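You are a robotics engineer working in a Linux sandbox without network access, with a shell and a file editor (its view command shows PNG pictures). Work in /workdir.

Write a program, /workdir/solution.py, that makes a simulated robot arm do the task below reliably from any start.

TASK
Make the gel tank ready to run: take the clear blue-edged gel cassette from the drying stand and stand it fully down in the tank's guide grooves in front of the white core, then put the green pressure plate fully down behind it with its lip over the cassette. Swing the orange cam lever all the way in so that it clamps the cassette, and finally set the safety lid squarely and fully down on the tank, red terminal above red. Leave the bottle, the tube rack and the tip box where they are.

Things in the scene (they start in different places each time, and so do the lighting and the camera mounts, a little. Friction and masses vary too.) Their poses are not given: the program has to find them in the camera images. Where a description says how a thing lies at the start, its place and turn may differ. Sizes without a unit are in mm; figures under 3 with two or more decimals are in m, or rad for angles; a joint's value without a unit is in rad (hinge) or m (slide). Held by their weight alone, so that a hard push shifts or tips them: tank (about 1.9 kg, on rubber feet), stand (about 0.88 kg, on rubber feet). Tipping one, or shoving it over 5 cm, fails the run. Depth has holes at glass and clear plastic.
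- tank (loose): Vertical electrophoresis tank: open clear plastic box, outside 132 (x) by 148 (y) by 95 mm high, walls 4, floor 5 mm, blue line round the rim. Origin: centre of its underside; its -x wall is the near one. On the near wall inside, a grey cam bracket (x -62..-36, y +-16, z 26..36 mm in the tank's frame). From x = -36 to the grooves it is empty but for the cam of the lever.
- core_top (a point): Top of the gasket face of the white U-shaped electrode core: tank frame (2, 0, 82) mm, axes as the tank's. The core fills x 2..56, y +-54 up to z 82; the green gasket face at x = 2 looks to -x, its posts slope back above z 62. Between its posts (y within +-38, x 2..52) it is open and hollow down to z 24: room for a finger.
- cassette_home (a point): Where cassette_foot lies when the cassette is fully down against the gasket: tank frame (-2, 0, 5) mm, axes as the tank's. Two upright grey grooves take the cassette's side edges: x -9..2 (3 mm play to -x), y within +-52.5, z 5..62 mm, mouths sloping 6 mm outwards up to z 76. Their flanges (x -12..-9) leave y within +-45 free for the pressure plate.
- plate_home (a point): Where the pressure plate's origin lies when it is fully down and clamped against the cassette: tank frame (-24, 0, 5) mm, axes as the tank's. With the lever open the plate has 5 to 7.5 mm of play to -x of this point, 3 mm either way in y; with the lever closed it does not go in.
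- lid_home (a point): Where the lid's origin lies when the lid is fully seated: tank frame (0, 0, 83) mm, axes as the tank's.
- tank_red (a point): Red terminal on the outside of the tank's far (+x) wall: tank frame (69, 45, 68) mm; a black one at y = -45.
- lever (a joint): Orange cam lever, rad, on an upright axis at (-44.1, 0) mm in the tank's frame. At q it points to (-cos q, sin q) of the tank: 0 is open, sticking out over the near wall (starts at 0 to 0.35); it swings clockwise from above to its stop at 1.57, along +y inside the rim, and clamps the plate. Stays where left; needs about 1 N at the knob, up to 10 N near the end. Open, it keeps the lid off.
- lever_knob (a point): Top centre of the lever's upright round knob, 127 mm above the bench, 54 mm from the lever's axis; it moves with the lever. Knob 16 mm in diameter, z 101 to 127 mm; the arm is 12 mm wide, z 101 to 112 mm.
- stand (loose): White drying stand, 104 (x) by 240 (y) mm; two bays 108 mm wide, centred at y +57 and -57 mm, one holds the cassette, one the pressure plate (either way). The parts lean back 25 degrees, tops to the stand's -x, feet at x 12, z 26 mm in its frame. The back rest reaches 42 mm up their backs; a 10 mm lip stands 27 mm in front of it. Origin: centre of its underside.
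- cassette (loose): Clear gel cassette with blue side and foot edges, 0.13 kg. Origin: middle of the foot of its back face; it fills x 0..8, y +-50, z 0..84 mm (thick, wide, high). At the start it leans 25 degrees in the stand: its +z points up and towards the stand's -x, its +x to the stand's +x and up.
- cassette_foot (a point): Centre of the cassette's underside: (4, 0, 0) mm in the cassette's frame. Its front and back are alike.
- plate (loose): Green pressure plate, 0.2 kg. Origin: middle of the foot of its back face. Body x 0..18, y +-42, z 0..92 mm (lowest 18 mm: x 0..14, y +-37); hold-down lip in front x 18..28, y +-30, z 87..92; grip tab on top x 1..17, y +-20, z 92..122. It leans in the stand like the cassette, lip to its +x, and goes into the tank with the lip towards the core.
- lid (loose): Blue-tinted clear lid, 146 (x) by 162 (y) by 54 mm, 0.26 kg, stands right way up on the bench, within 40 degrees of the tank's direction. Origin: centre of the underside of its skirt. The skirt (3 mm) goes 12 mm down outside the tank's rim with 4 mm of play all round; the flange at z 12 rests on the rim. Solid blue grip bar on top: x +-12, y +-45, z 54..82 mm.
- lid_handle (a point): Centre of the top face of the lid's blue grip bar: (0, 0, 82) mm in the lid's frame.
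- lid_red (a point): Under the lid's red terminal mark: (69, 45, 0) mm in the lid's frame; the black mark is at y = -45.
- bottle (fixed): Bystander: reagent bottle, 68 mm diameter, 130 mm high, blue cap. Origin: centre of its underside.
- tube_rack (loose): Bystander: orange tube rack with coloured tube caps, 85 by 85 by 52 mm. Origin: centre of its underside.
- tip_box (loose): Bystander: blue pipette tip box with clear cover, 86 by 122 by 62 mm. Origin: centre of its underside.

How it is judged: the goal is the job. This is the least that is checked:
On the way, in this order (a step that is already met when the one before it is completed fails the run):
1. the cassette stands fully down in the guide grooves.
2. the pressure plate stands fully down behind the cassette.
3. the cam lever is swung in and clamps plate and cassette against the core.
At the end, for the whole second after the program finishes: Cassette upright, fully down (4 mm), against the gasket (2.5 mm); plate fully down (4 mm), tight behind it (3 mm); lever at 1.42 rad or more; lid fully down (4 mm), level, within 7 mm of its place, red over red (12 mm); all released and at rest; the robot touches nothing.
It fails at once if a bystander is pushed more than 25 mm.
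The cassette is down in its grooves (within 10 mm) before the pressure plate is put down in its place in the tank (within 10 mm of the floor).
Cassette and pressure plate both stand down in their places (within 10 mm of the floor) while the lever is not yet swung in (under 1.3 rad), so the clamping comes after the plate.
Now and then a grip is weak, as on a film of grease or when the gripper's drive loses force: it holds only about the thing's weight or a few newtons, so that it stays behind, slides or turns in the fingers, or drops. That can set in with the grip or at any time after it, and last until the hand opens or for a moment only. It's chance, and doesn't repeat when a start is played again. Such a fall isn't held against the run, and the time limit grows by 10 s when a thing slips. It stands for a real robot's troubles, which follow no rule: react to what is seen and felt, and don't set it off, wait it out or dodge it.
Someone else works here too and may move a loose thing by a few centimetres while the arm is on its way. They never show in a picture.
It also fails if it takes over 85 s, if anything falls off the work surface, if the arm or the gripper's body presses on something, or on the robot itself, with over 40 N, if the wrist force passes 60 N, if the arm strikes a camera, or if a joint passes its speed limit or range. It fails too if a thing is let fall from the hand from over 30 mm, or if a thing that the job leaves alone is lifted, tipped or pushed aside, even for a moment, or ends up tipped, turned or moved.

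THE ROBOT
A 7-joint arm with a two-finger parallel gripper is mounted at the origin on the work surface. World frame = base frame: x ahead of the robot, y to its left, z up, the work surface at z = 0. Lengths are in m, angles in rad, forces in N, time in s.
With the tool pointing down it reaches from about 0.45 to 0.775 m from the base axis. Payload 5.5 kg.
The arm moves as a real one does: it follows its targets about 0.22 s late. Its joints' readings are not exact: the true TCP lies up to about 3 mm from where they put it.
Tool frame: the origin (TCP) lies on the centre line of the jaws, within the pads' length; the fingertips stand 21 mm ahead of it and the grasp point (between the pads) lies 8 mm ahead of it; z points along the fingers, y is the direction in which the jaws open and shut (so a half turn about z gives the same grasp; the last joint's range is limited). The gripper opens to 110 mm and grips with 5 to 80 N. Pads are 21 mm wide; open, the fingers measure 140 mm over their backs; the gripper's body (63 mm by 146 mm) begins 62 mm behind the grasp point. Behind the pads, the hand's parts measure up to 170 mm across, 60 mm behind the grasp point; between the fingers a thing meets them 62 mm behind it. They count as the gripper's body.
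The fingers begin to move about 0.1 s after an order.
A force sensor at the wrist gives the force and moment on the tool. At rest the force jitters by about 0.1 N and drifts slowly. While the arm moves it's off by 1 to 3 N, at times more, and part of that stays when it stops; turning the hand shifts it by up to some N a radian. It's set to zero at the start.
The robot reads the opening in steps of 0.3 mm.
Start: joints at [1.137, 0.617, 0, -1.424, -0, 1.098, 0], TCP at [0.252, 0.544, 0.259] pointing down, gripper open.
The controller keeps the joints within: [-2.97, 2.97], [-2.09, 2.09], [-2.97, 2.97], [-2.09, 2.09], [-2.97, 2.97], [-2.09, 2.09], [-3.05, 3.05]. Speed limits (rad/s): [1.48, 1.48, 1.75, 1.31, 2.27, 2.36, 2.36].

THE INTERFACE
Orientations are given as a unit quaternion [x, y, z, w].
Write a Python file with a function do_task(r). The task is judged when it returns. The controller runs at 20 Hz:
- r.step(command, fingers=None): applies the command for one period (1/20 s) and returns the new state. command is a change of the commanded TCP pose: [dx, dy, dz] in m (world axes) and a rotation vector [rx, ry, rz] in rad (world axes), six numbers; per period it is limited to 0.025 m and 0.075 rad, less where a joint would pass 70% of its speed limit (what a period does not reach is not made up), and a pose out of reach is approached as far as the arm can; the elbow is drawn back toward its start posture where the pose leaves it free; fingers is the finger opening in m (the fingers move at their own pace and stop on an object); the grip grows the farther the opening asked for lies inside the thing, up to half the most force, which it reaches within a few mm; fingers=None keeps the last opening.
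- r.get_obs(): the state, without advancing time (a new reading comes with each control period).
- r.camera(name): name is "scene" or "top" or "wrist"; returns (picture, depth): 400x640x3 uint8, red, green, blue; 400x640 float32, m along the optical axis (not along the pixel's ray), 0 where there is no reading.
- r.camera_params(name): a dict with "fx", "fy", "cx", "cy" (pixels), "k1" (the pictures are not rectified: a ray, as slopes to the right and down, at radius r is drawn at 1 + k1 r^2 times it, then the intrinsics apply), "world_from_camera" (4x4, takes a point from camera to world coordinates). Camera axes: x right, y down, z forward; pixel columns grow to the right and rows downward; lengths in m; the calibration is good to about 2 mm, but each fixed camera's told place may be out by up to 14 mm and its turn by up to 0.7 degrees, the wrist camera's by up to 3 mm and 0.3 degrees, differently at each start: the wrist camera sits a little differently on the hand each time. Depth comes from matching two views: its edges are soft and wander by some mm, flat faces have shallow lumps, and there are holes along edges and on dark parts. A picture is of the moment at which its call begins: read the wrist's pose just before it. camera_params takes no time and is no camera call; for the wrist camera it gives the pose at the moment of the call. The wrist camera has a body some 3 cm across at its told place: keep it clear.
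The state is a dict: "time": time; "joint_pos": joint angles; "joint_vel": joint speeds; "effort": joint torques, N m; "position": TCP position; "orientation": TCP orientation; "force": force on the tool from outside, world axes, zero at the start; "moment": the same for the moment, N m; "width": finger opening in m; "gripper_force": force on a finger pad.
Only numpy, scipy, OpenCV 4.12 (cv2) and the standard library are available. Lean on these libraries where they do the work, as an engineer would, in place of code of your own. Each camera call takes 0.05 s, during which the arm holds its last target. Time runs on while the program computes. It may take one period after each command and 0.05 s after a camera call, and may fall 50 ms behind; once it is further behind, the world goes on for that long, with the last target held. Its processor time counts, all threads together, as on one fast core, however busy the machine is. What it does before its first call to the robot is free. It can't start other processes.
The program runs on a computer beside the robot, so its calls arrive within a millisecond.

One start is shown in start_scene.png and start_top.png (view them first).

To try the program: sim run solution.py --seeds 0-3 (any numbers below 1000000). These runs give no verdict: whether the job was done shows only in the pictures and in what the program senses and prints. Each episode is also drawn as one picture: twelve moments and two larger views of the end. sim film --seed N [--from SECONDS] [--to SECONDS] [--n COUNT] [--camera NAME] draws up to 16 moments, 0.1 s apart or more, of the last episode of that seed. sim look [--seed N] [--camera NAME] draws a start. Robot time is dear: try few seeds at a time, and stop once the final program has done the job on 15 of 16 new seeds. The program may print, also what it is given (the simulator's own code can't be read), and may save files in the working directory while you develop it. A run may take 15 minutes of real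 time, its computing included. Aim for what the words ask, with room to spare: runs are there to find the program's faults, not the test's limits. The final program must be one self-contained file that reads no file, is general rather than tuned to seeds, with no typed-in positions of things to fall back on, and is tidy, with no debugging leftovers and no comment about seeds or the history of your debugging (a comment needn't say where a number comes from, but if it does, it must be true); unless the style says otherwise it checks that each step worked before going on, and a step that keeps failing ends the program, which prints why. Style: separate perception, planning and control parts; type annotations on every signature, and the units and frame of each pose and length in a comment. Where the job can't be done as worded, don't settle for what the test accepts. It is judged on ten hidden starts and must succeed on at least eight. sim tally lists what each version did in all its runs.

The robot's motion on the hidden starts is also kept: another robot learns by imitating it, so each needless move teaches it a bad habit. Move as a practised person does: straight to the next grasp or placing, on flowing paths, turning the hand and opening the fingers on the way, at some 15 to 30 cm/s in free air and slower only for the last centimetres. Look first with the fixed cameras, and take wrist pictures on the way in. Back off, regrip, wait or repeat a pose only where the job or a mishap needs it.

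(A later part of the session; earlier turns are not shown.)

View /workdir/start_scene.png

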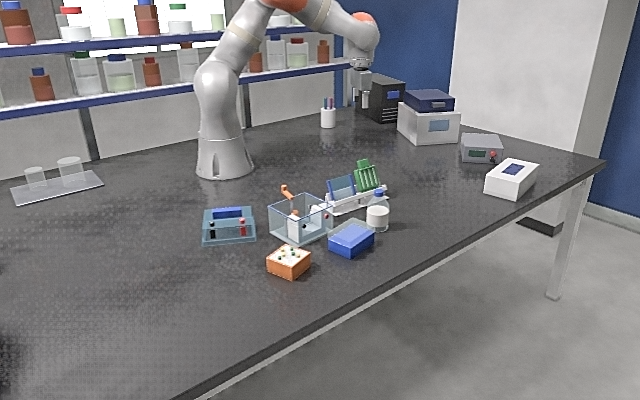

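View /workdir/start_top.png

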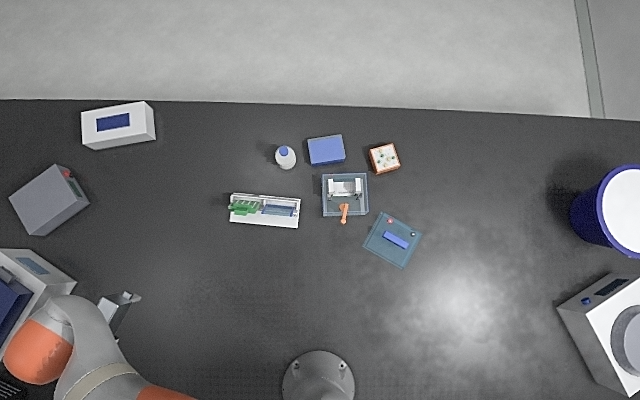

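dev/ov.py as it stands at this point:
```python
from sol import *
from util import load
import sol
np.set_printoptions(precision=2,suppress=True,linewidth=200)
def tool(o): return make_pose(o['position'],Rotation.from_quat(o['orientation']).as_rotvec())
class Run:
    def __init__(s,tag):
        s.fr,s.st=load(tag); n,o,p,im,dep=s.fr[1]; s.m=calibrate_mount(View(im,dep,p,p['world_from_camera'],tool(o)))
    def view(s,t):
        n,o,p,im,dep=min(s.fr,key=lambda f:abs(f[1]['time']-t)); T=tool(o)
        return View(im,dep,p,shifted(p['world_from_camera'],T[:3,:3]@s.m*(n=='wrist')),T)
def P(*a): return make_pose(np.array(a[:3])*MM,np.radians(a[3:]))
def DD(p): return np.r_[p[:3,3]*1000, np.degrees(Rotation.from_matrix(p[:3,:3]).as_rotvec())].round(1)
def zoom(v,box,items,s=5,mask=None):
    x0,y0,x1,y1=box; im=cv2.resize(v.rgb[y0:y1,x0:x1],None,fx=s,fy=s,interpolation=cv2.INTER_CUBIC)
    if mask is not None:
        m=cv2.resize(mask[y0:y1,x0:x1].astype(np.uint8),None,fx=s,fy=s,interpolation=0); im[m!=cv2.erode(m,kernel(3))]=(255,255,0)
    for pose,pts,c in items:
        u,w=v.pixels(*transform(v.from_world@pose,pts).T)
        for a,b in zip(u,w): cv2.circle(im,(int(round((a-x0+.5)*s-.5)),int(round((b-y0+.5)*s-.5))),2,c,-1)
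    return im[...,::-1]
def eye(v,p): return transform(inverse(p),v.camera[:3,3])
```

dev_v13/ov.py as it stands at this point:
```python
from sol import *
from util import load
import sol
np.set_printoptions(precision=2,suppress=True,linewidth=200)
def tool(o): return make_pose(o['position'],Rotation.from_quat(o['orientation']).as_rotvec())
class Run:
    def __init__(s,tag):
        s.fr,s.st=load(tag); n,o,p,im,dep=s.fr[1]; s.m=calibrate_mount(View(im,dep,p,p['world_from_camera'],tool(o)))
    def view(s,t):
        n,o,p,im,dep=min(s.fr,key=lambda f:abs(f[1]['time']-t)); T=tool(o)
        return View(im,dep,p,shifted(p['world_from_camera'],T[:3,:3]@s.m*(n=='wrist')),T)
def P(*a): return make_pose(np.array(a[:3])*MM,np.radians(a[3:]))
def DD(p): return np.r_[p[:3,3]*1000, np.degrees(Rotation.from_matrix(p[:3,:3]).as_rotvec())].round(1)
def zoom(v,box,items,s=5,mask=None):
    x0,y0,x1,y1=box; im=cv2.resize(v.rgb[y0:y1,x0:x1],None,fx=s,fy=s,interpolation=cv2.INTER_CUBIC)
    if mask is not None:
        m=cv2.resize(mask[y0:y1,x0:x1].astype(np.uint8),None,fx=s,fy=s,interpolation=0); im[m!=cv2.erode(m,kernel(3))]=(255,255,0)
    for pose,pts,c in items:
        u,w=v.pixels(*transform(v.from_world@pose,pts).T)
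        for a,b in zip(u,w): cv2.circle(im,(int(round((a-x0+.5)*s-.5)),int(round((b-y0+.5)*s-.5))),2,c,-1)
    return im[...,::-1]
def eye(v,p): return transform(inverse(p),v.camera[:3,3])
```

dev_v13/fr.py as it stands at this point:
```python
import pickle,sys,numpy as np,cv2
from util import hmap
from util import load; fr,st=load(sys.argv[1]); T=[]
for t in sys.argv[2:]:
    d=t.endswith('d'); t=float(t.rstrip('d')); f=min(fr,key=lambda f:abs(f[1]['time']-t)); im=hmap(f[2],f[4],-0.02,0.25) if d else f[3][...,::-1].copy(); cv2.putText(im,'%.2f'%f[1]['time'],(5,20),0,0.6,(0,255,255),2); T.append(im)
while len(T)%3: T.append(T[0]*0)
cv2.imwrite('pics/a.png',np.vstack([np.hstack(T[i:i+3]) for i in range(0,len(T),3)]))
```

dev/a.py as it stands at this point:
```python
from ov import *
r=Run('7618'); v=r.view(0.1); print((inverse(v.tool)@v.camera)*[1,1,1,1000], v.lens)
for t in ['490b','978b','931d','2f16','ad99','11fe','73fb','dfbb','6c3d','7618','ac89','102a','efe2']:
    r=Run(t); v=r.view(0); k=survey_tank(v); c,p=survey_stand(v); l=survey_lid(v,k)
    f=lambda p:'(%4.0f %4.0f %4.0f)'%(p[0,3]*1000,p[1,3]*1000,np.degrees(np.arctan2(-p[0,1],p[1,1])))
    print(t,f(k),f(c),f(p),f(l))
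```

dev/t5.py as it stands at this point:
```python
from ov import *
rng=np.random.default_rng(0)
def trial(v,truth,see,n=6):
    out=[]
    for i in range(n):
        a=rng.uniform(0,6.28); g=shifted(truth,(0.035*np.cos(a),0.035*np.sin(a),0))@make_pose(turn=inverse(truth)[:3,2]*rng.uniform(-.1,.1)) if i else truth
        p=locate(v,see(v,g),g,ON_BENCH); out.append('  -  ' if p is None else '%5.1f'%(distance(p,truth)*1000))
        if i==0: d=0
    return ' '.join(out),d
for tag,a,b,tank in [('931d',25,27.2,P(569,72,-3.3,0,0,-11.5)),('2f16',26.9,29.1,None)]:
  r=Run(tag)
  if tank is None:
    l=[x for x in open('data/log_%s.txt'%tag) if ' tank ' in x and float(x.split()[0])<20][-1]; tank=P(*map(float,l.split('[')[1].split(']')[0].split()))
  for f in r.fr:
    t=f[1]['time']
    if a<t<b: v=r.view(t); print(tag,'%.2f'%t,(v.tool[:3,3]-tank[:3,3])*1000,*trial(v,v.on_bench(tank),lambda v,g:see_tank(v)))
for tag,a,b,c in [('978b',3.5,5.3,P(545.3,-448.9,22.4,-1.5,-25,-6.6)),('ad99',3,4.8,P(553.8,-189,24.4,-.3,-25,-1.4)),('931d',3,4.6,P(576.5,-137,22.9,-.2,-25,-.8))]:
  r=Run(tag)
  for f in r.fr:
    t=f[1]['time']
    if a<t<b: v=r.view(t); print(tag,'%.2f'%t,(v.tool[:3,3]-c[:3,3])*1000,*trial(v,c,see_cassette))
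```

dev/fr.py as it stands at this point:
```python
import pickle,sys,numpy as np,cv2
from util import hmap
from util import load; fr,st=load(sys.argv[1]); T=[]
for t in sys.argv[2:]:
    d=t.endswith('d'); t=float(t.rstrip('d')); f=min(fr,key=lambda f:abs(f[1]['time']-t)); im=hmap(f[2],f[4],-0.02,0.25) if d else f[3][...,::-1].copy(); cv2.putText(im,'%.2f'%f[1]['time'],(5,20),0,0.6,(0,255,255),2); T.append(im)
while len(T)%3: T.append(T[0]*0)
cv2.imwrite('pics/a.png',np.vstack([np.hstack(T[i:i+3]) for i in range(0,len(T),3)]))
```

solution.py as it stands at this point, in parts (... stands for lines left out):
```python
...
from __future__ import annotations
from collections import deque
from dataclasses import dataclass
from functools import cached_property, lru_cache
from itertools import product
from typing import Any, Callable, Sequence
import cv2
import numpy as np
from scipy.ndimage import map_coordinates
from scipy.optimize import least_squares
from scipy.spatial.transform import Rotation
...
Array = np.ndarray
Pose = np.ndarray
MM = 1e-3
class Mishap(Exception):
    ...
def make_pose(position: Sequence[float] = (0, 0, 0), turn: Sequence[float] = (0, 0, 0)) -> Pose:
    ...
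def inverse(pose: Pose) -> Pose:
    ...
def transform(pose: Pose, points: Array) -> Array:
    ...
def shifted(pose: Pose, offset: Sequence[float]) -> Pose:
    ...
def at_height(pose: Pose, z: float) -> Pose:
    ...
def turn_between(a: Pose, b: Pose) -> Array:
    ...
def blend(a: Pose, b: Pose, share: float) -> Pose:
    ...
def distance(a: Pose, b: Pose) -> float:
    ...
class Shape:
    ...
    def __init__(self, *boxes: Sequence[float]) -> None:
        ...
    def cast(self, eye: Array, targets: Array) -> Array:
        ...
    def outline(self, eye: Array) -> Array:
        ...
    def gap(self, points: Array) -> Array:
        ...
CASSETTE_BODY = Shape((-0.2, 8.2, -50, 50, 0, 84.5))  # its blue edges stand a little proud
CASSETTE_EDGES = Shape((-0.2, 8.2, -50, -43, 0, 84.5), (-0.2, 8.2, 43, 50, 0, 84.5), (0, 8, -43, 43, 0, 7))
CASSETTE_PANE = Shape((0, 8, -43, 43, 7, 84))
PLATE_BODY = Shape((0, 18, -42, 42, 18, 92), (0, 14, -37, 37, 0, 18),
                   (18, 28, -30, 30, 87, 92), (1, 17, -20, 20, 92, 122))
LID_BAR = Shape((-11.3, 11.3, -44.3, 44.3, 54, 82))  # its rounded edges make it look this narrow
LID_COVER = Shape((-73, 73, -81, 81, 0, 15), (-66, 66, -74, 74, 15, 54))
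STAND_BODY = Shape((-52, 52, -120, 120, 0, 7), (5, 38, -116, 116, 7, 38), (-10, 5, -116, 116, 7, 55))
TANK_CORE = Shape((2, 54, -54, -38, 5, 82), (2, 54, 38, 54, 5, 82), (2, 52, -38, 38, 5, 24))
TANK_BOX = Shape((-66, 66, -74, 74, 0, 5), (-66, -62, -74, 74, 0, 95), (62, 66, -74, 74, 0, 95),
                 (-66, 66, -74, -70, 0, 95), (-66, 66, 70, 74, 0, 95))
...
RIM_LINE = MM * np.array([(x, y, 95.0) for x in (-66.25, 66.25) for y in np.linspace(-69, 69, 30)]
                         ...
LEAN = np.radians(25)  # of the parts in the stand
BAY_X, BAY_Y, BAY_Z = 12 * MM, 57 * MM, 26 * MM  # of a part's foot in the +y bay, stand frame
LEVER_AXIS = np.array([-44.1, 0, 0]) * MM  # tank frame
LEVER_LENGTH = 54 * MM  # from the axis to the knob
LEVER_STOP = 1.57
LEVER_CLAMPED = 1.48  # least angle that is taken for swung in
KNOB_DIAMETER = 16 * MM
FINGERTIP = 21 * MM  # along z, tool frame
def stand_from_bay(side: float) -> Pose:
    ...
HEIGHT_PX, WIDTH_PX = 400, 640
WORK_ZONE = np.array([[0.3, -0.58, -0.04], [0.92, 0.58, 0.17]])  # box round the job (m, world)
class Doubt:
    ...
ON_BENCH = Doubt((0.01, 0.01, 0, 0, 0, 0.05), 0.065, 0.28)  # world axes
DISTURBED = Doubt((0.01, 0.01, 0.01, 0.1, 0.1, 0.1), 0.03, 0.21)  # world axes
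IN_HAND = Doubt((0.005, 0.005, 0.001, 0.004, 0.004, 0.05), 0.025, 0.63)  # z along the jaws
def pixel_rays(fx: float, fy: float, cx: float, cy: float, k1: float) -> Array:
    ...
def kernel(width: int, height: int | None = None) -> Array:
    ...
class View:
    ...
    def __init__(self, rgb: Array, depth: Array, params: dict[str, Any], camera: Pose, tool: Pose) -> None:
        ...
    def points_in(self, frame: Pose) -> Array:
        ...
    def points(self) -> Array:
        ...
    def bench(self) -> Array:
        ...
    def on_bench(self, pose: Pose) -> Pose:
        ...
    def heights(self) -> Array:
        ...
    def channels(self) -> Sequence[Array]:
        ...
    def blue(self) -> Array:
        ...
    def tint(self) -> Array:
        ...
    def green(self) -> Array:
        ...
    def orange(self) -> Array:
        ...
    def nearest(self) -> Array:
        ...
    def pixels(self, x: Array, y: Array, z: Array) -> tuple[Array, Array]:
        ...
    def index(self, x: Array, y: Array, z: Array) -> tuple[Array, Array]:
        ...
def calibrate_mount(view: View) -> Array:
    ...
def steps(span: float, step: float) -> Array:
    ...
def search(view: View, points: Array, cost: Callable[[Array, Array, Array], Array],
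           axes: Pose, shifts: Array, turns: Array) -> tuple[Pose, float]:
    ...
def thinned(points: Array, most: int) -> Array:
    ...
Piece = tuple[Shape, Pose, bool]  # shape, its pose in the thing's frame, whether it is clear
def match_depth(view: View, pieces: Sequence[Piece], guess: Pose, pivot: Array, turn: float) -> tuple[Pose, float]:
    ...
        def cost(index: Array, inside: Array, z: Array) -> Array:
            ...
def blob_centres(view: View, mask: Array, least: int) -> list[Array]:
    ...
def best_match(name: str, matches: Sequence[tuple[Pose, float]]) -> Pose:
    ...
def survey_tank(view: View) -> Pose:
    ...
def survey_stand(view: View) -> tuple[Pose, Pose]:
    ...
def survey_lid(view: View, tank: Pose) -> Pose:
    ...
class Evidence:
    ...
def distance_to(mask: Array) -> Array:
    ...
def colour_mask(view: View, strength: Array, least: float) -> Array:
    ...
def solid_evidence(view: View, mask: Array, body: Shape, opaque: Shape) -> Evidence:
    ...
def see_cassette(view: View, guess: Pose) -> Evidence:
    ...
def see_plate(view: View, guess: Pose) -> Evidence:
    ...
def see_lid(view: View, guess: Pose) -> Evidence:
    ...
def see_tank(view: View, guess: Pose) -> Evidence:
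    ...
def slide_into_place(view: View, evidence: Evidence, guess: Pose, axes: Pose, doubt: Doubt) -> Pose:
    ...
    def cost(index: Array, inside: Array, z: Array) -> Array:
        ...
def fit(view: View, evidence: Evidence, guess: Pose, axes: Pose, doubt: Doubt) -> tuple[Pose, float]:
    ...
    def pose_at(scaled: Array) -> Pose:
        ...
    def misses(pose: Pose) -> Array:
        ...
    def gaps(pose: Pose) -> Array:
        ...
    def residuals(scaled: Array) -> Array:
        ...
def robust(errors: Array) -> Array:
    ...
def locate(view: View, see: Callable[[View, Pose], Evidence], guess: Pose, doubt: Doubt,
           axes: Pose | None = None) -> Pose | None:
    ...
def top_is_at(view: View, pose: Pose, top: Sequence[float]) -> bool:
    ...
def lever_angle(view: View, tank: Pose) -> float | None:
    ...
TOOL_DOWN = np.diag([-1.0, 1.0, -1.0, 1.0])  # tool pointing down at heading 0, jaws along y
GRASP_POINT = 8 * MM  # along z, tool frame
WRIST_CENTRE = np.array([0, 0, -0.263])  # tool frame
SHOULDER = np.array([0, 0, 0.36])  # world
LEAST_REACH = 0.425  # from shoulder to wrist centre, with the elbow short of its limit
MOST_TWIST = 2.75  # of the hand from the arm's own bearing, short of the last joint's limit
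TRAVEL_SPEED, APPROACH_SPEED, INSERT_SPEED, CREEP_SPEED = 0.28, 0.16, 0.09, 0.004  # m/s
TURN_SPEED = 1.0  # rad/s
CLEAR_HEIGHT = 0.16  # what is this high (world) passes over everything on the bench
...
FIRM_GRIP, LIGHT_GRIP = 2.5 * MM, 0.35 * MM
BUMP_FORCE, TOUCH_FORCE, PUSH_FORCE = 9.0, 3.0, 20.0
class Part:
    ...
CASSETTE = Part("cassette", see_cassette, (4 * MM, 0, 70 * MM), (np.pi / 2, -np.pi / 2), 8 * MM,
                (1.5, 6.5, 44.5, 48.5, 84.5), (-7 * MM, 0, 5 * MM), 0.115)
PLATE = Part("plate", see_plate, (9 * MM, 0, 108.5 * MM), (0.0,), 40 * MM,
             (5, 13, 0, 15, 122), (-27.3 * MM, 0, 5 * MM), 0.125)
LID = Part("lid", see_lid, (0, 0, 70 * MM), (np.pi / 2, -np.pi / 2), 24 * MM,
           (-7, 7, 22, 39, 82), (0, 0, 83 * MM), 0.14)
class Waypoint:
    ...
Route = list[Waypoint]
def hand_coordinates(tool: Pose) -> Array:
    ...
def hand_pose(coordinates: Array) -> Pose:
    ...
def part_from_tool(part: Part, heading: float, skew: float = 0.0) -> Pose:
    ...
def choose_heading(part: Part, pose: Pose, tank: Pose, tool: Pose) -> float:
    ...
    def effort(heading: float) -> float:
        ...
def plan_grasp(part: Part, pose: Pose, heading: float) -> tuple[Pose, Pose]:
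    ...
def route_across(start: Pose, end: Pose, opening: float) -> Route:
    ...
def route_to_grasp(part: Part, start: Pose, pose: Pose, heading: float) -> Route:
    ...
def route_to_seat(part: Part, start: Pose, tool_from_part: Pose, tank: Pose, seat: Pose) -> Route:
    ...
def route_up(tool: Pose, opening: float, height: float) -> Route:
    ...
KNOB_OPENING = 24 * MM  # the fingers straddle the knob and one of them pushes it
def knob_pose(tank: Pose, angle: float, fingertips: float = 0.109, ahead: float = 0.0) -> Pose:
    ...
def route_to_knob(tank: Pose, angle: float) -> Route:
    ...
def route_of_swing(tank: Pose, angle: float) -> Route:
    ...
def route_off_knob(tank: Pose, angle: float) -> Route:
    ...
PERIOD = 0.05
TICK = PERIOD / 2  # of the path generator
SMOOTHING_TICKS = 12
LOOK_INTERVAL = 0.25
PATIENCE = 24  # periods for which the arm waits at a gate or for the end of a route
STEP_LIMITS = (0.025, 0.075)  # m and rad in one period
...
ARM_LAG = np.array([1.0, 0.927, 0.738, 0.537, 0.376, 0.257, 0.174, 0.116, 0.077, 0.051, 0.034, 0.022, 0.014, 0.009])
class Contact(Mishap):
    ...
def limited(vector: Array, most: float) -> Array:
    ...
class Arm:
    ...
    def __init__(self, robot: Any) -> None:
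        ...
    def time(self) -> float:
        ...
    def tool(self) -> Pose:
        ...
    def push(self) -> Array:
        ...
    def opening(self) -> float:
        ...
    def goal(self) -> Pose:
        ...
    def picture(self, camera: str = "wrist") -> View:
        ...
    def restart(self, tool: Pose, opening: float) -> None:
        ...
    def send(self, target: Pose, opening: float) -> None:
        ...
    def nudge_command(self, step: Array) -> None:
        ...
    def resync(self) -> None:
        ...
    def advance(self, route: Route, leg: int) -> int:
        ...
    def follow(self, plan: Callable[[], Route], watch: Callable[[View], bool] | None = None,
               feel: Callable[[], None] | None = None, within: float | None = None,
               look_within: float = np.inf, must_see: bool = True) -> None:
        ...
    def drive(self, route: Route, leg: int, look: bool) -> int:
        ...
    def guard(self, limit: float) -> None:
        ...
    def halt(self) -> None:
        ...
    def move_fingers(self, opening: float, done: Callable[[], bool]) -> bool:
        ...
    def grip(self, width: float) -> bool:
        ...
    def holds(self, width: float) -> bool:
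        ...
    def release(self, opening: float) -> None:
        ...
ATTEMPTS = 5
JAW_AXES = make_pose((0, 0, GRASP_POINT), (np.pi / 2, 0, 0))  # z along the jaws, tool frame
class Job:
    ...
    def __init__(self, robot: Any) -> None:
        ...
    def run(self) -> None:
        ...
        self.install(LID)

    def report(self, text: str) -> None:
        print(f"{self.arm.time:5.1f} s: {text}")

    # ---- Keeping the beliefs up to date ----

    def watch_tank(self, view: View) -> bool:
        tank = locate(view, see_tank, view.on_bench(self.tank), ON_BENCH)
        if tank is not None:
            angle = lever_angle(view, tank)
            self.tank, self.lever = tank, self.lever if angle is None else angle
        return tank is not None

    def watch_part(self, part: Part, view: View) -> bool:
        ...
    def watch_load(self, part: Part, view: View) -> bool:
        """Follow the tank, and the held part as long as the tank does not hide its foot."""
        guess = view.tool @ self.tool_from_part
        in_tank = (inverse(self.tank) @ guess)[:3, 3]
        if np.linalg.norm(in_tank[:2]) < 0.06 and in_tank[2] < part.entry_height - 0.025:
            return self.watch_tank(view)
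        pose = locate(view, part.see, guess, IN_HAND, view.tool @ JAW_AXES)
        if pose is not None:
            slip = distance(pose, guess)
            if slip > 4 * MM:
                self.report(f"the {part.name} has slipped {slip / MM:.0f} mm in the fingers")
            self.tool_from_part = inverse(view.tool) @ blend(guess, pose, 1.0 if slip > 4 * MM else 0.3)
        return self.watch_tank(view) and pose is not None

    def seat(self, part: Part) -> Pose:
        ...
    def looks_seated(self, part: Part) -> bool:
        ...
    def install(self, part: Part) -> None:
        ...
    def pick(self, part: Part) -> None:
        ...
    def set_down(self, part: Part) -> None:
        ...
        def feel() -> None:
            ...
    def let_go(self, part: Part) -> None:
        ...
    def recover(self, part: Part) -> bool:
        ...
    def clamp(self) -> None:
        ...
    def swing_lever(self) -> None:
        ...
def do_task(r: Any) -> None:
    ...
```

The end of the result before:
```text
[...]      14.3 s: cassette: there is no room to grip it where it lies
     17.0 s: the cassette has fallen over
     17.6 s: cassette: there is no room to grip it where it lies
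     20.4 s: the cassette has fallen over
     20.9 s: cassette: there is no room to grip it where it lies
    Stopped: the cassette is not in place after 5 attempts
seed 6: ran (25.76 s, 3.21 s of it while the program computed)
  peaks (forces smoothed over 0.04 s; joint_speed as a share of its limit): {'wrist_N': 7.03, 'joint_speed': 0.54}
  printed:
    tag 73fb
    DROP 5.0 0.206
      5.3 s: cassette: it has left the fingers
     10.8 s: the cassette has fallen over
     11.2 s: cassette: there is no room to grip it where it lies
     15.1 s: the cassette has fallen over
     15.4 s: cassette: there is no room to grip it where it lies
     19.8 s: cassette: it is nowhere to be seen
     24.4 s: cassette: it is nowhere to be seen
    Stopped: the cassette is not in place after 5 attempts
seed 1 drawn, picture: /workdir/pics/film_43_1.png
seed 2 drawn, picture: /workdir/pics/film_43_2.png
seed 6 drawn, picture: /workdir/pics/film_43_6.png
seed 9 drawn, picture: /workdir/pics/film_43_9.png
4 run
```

```bash
cd /workdir; for t in 978b 931d 73fb; do grep -E "look_down|DROP" data/log_$t.txt | cut -c1-200; done;  grep -v "watch_tank" data/log_7618.txt | sed -n '/DROP/,$p' | cut -c1-180; cat > dev/ld.py <<'E'
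import sys,re,cv2,numpy as np
from ov import *
T=[]
for tag in sys.argv[2:]:
    r=Run(tag); n=0
    for l in open('data/log_%s.txt'%tag):
        m=re.match(r'# (\S+) look_down (\w*) \[([^\]]*)\]',l)
        if m and n<int(sys.argv[1]):
            n+=1; v=r.view(float(m[1])-.05); im=v.rgb[...,::-1].copy(); p=P(*map(float,m[3].split()))
            if not m[2]:
                for sh,c in ((CASSETTE_EDGES,(0,0,255)),):
                    for a,b in zip(*v.pixels(*transform(v.from_world@p,sh.edge_points[::2]).T)): cv2.circle(im,(int(a),int(b)),0,c,-1)
            cv2.putText(im,tag+' '+m[1]+m[2],(5,20),0,0.6,(0,255,255),2); T.append(im[:330])
while len(T)%3: T.append(T[0]*0)
cv2.imwrite('pics/a.png',np.vstack([np.hstack(T[i:i+3]) for i in range(0,len(T),3)]))
E
python3 dev/fr.py 7618 9 11.5 13 14.5 18 21.3; cp pics/a.png pics/b.png; python3 dev/ld.py 3 978b 931d 73fb
```

View /workdir/pics/a.png

View /workdir/pics/b.png

```text
DROP 7.0 0.487
# 10.25 look_down  [ 580.5 -277.1    2.7  -68.5  -74.1  -62.6] [0.57, 1.0, 1.0]
# 11.25 look_down None [ 580.5 -277.1    2.7  -68.5  -74.1  -62.6] [0.0, 0.0, 0.0, 0.0, 0.0, 0.0, 0.71]
# 13.70 look_down None [ 580.5 -277.1    2.7  -68.5  -74.1  -62.6] [1.0, 0.32, 0.32, 0.35, 0.03, 0.0, 0.0, 0.0, 0.0]
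# 15.54 look_down  [ 624.8 -236.6   19.7  -31.1  -52.7   16.8] [1.0, 0.0, 0.0, 0.4, 0.4, 0.36, 0.28, 0.0, 0.0, 0.66, 0.75, 0.0, 0.53, 0.88, 0.88]
# 18.07 look_down  [ 580.9 -277.     3.1  -68.   -74.5  -62.2] [0.0, 0.0, 0.0, 0.0, 0.0, 0.0, 1.0]
# 21.43 look_down  [ 580.9 -277.8    2.8  -67.7  -74.5  -62.6] [1.0, 1.0]
# 22.62 look_down None [ 580.9 -277.8    2.8  -67.7  -74.5  -62.6] [0.0, 0.0, 0.0, 0.0, 0.0, 0.0, 0.32, 0.32, 0.64, 0.64]
# 25.06 look_down  [ 535.9 -247.    16.6   79.9   49.2  151.8] [1.0, 0.07, 0.07, 0.06, 0.06, 0.62, 0.62, 0.91, 0.73]
# 27.42 look_down  [ 582.5 -276.4    2.7  -67.7  -74.1  -62. ] [0.0, 0.0, 0.94, 0.94, 0.0, 0.0, 0.0, 0.0]
# 31.02 look_down  [ 582.4 -277.7    2.4  -68.7  -73.4  -62.5] [1.0, 0.93, 0.93]
# 32.20 look_down  [ 583.3 -277.5   10.4  -67.1  -74.2  -61.6] [0.0, 0.0, 0.99, 0.0, 0.0, 0.0, 0.0]
DROP 6.4 0.074
# 9.40 look_down  [515.4  27.   51.8 -90.2   8.5 -14. ] [1.0, 0.42, 0.37, 0.42, 0.37, 0.79, 0.79, 1.0]
# 10.53 look_down  [515.9  26.7  53.2 -91.    7.8 -13.4] [1.0, 0.0, 0.0, 0.0, 0.0, 0.97]
# 12.70 look_down  [524.8  75.1 108.7 178.1 -23.8   3.8] [1.0, 0.0, 0.0, 0.0, 0.0, 0.33, 0.4, 0.4, 0.33, 0.47, 0.37, 0.75, 0.37]
# 13.87 look_down  [534.3 110.   58.6  88.5 -10.7 -11.6] [1.0, 0.57, 0.57, 1.0]
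# 15.97 look_down  [512.9  25.8  59.6 -95.7  11.  -11.1] [1.0, 0.05, 0.05, 0.32, 0.34, 0.9, 0.9, 0.46, 0.46]
# 17.02 look_down  [513.5  27.   52.7 -90.4   9.  -11.6] [1.0, 1.0]
# 19.27 look_down  [526.4  77.5 108.6 177.8 -25.    2.9] [1.0, 0.43, 0.43, 0.33, 0.4, 0.74, 0.5, 0.74, 0.34]
# 20.45 look_down  [514.5  27.6  52.8 -90.5   7.7 -12.8] [1.0, 0.73, 1.0]
DROP 5.0 0.206
# 8.15 look_down None [628.  291.6  22.6  -1.6 -25.   -7.2] [0.99, 0.0, 0.0, 0.0, 0.0, 0.12, 0.12, 0.11, 0.11]
# 9.53 look_down  [ 555.2   -5.1   90.6  -98.8 -113.8   -0.5] [0.99, 0.69, 0.69, 0.82, 0.82]
# 10.84 look_down  [ 555.    -1.    82.5 -105.8 -140.4    4.3] [1.0, 0.59, 0.0, 0.0, 0.59]
# 12.91 look_down None [ 555.    -1.    82.5 -105.8 -140.4    4.3] [0.99, 0.0, 0.0, 0.0, 0.0, 0.0, 0.0]
# 13.88 look_down  [589.7  13.1  30.9 -58.7 -62.4  64.1] [0.99, 0.7, 0.73, 0.76, 0.7]
# 15.08 look_down  [ 592.3   67.9   73.7   10.1 -170.6   10.6] [1.0, 0.74, 0.78, 0.78, 0.43]
# 17.17 look_down None [ 597.1   66.9   74.7    1.9 -169.     9.3] [1.0, 0.35, 0.17, 0.0, 0.0]
# 18.13 look_down  [591.9  15.3  35.6 -48.7 -72.7  65. ] [0.99, 0.0, 0.0, 0.84, 0.84, 0.72, 0.72, 0.09, 0.09, 0.28]
# 19.48 look_down None [591.9  15.3  35.6 -48.7 -72.7  65. ] [0.99, 0.0, 0.0, 0.0, 0.0, 0.0, 0.0, 0.0, 0.0]
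# 21.58 look_down None [591.9  15.3  35.6 -48.7 -72.7  65. ] [0.97, 0.0, 0.0, 0.0, 0.0, 0.0, 0.0, 0.0, 0.0]
# 22.77 look_down  [583.1  18.5  45.4 -89.    7.1   9. ] [0.97, 0.0, 0.0, 0.0, 0.0, 1.0]
# 24.12 look_down None [583.1  18.5  45.4 -89.    7.1   9. ] [1.0, 0.0, 0.0, 0.0, 0.0]
DROP 4.7667 0.266
  5.0 s: cassette: it has left the fingers
# 5.97 looks_seated False [0.0, 0.0]
# 6.02 watch_part False cassette [563.1 409.5  23.4   3.7 -24.8  16.8] [0.0, 0.0]
# 8.17 look_down  [534.7  99.5   5.6   2.2  90.3  -3. ] [0.99, 0.0, 0.07, 0.14, 0.0, 1.0]
# 9.28 look_down  [534.7  99.8   5.8   2.5  90.2  -3.4] [1.0, 1.0]
# 9.28 seek  [534.7  99.8   5.8   2.5  90.2  -3.4] [1.0, 1.0]
  9.3 s: the cassette has fallen over
# 10.19 watch_part True cassette [534.4  99.5   5.8   2.1  90.3  -3.2] [1.0]
# 10.44 watch_part True cassette [534.2 100.    5.3   2.3  89.7  -2.9] [1.0]
# 10.69 watch_part True cassette [533.7  99.5   5.3   2.   89.8  -2.7] [1.0]
# 10.94 watch_part True cassette [533.6 100.    5.4   2.   89.5  -2.8] [1.0]
# 11.19 watch_part True cassette [533.4 100.4   5.2   2.2  89.4  -2.9] [1.0]
# 11.44 watch_part True cassette [533.3 100.4   5.1   2.3  89.4  -2.8] [1.0]
# 11.69 watch_part True cassette [533.3 100.6   5.1   2.5  89.5  -2.8] [1.0]
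# 11.94 watch_part True cassette [533.2 100.6   4.9   2.4  89.2  -2.8] [1.0]
# 12.19 watch_part True cassette [533.1 100.6   4.9   2.4  89.4  -2.8] [1.0]
# 12.44 watch_part True cassette [533.1 100.6   5.3   2.1  90.   -2.8] [1.0]
# 12.69 watch_part True cassette [532.9 100.9   5.1   2.3  89.8  -3. ] [1.0]
# 12.94 watch_part True cassette [532.9 100.8   4.8   2.2  89.5  -2.8] [1.0]
# 13.19 watch_part True cassette [533.1 100.8   4.8   2.2  89.6  -2.8] [1.0]
# 14.54 pick_by_edges None [ 66.1   0.1  24.3   0.1 -97.4   0. ] [525.4 162.5   8.2 -81.7  60.3  81.7] [ 0.17  1.05 -0.03 -1.33  0.05  0.89  0.17] [1.0]
 14.6 s: the cassette has slipped 54 mm in the fingers
# 14.64 watch_load True [ 51.7   0.2 -28.    0.1 -59.1   0.1] [ 37.2 187.9  51.1  12.5 127.4  -6.7] 40.0 [0.78, 0.98]
# 14.89 watch_load True [ 51.2   0.1 -28.5   0.1 -58.3   0. ] [ 37.7 187.6  57.1  12.5 128.2  -6.6] 40.0 [0.98]
# 15.14 watch_load True [ 51.1   0.1 -28.8   0.1 -58.1   0. ] [ 38.  187.3  85.2  13.1 128.5  -5.5] 40.0 [1.0]
# 15.39 watch_load True [ 51.1  -0.  -28.6   0.  -58.1  -0. ] [ 37.3 183.2 124.3  17.9 128.7   2.9] 40.0 [0.97]
# 15.64 watch_load True [ 51.2  -0.2 -28.4  -0.  -57.9  -0.1] [ 35.9 176.2 163.4  24.8 127.9  17. ] 40.0 [0.93]
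# 15.89 watch_load True [ 51.2  -0.3 -28.7  -0.  -57.7  -0.1] [ 30.8 174.4 183.7  21.8 125.2  29.6] 40.0 [1.0]
# 16.14 watch_load True [ 51.2  -0.2 -28.9  -0.1 -57.6  -0.1] [ 22.4 179.3 182.8   9.3 120.9  38.9] 40.0 [1.0]
# 16.39 watch_load True [ 51.   -0.2 -29.2  -0.1 -57.3  -0.1] [ 16.1 185.9 177.1  -5.  115.6  47. ] 40.0 [1.0]
# 16.64 watch_load True [ 51.1  -0.2 -28.8  -0.1 -57.5  -0.1] [ 12.2 194.2 170.5 -19.2 108.4  54.1] 40.0 [1.0]
# 16.89 watch_load True [ 51.2  -0.2 -28.8  -0.  -57.6  -0.1] [ 11.  204.  164.7 -33.1 100.   60.5] 40.0 [1.0]
# 17.14 watch_load True [ 51.5  -0.1 -28.3  -0.  -58.   -0.2] [ 11.6 216.  159.8 -46.3  90.2  66.1] 40.0 [1.0]
# 17.39 watch_load True [ 51.5  -0.1 -28.2   0.  -57.9  -0.2] [ 13.9 230.5 156.8 -59.4  79.7  70.8] 40.0 [1.0]
# 17.64 watch_load True [ 51.7  -0.1 -27.8   0.1 -58.2  -0.2] [ 16.6 245.7 151.  -70.4  69.4  74.3] 40.0 [1.0]
# 17.89 watch_load True [ 51.8  -0.1 -27.6   0.1 -58.4  -0.3] [ 17.9 252.4 125.3 -74.7  65.   75.6] 40.0 [1.0]
# 18.14 watch_load True [ 51.7  -0.1 -27.6   0.1 -58.2  -0.2] [ 18.2 253.6  88.  -75.5  64.5  75.7] 40.0 [1.0]
 18.4 s: cassette: the hand met 10 N
# 18.54 watch_load True [ 51.   -0.  -28.1   0.1 -57.3  -0.2] [ 17.8 254.1  42.5 -76.4  65.2  75.2] 9.5 [0.98]
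# 18.79 watch_load True [ 50.4   0.  -28.6   0.1 -56.5  -0.2] [ 17.9 254.4  48.3 -77.   65.6  74.7] 9.5 [0.98]
# 19.04 watch_load True [ 49.7   0.1 -29.3   0.1 -55.7  -0.1] [ 17.8 254.6  56.  -77.6  66.1  74.2] 9.5 [0.98]
# 19.29 watch_load True [ 49.3   0.2 -29.8   0.2 -55.2  -0.1] [ 17.7 254.7  71.5 -78.   66.6  73.9] 9.5 [0.98]
# 19.54 watch_load True [ 49.1   0.2 -30.    0.2 -54.9  -0.1] [ 18.  254.6 104.6 -78.2  66.8  73.8] 9.5 [0.98]
# 19.79 watch_load True [ 49.1   0.1 -29.9   0.2 -54.7  -0.1] [ 18.2 254.8 140.1 -78.3  66.8  73.7] 9.5 [0.98]
# 20.09 watch_load True [ 49.5   0.  -29.4   0.1 -55.2  -0.1] [ 18.  254.8 156.7 -78.   66.5  73.9] 9.5 [0.98]
# 20.34 watch_load True [ 50.   -0.  -28.7   0.2 -55.8  -0.1] [ 18.  254.6 155.1 -76.9  65.6  74.8] 40.0 [0.97]
# 20.59 watch_load True [ 50.1  -0.  -28.7   0.2 -55.8  -0.1] [ 18.2 253.8 133.5 -75.7  64.5  75.8] 40.0 [1.0]
# 20.84 watch_load True [ 50.2   0.  -28.4   0.2 -56.   -0.1] [ 18.3 253.6  96.7 -75.4  64.2  76. ] 40.0 [0.98]
# 21.09 watch_load True [ 50.1   0.1 -28.5   0.2 -55.9  -0.1] [ 18.2 253.7  59.3 -75.6  64.5  75.9] 38.5 [0.98]
```

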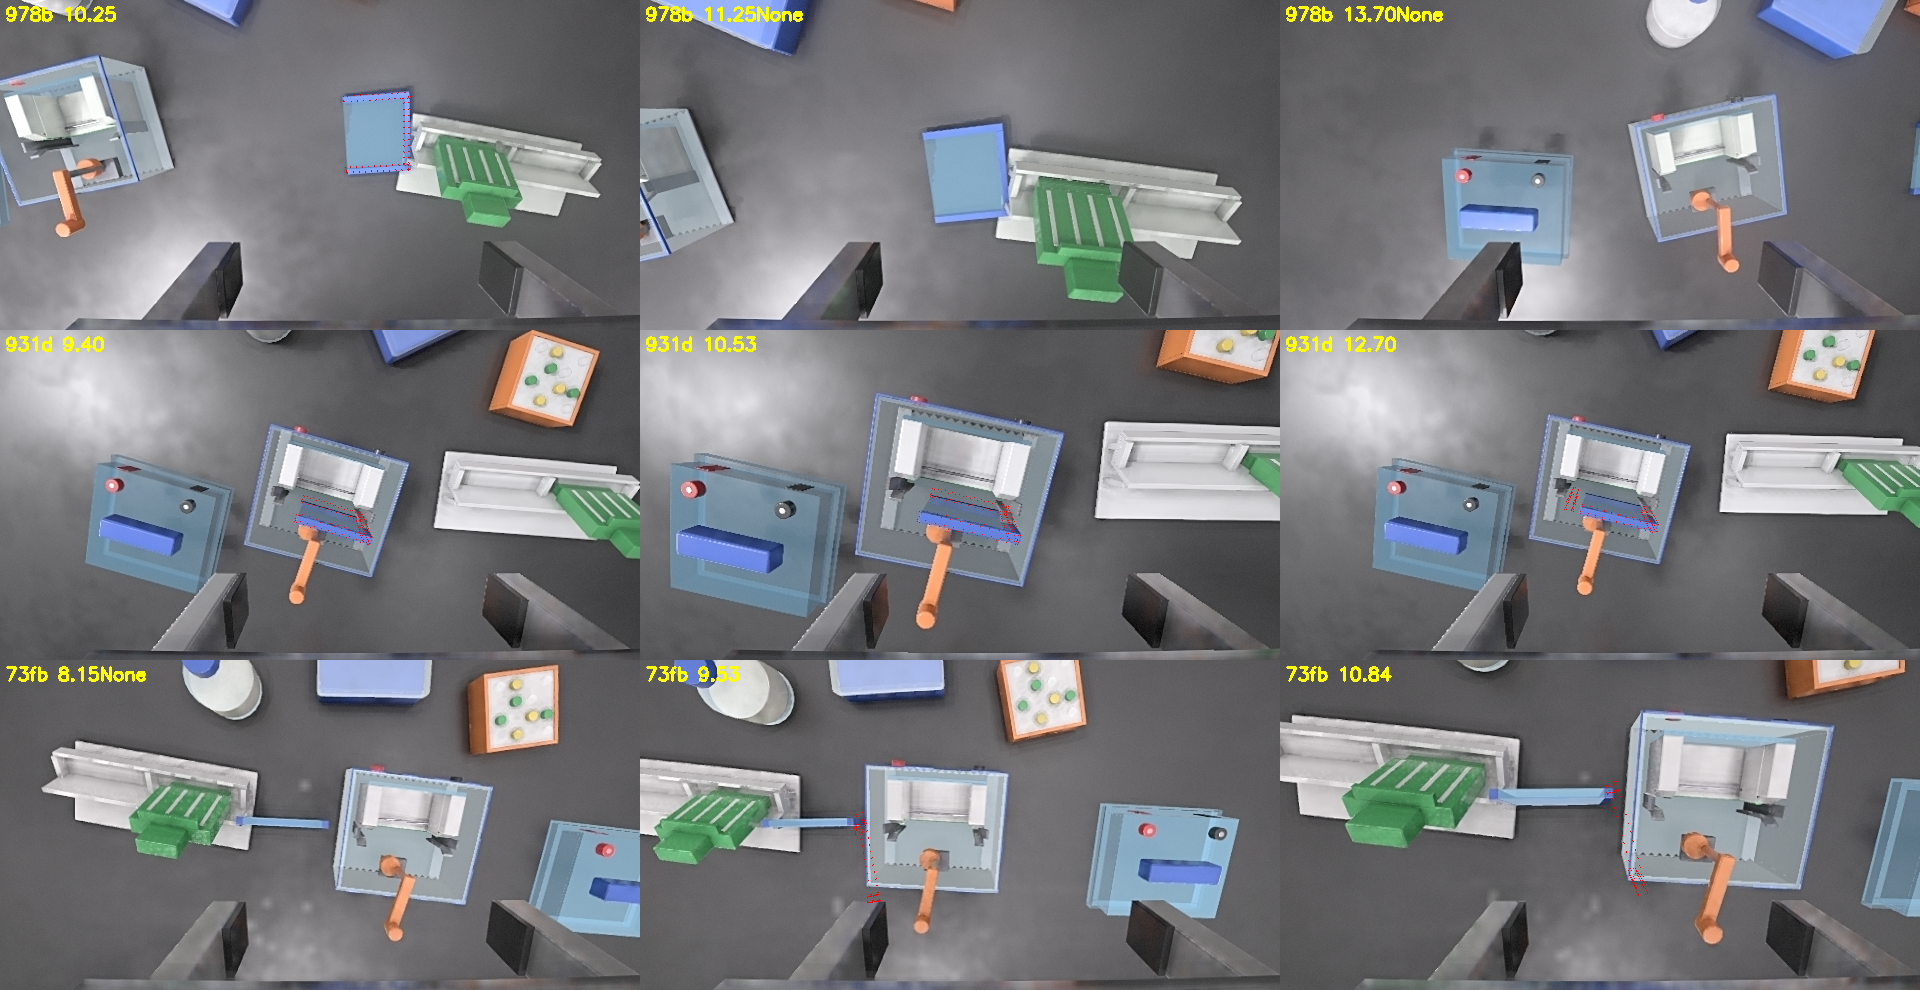

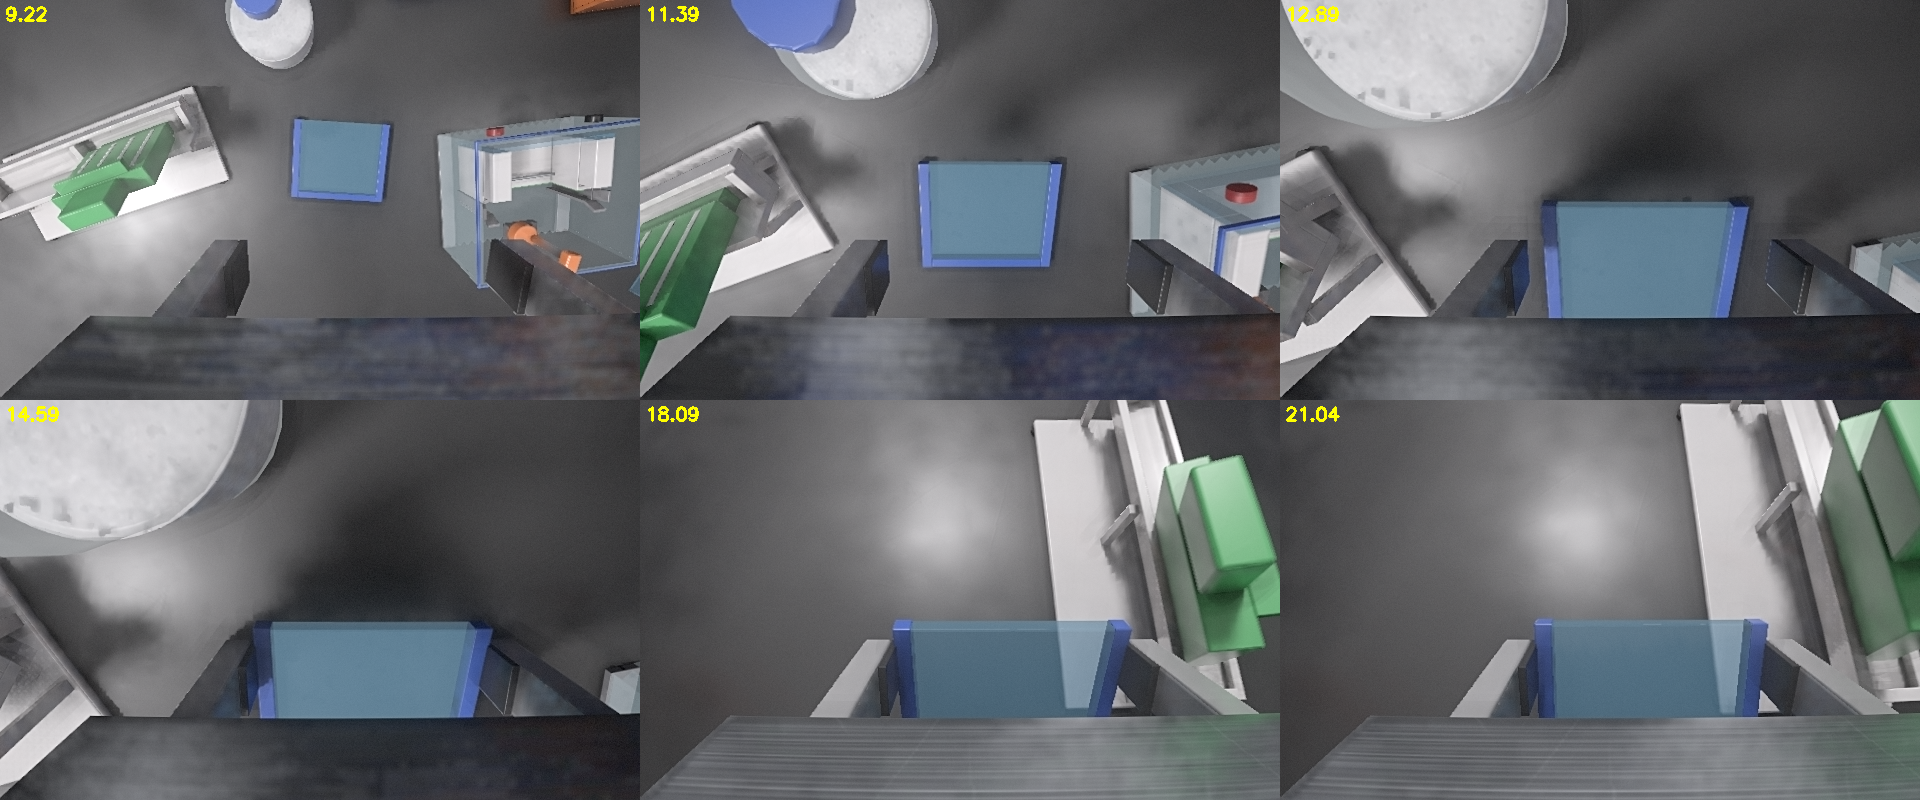

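```bash
cd /workdir && mkdir -p keep && for t in 978b 931d 73fb 7618; do cp -r data/fr_$t data/fr_k$t; cp data/run_$t.pkl data/run_k$t.pkl; cp data/log_$t.txt data/log_k$t.txt; done; df -h /workdir | tail -1; cat > dev/a.py <<'E'
from ov import *
T=[]
for tag,t in (('k978b',11.2),('k931d',10.5),('k73fb',10.8)):
    v=Run(tag).view(t); m=CASSETTE.colour(v)
    im=v.rgb[...,::-1].copy(); im[m&v.valid]=(0,0,255); im[m&~v.valid]=(0,255,255)
    h=cv2.applyColorMap(np.clip(np.nan_to_num(v.heights)*(8000 if tag=='k978b' else 2000)+30,0,255).astype(np.uint8),cv2.COLORMAP_TURBO); h[~v.valid]=0
    T.append(np.vstack([cv2.resize(x[40:260,160:480],None,fx=2,fy=2,interpolation=0) for x in (im,h)]))
    print([ (len(c),(c.mean(0)*1000).round()) for c in clusters(scene_points(v,m,3*MM))])
cv2.imwrite('pics/a.png',np.hstack(T))
E
python3 dev/a.py
```

View /workdir/pics/a.png

```text
/dev/vda        252G  4.6G   77G   6% /
[(497, array([ 577., -247.,    8.])), (47, array([552.,  47.,  91.])), (317, array([723., -62.,  16.]))]
[(717, array([501., 293.,  72.])), (75, array([551., 173.,  32.])), (180, array([528.,  64.,  99.])), (110, array([631., 134.,  55.]))]
[(82, array([591.,  19.,  50.])), (53, array([ 649., -157.,   53.]))]
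```

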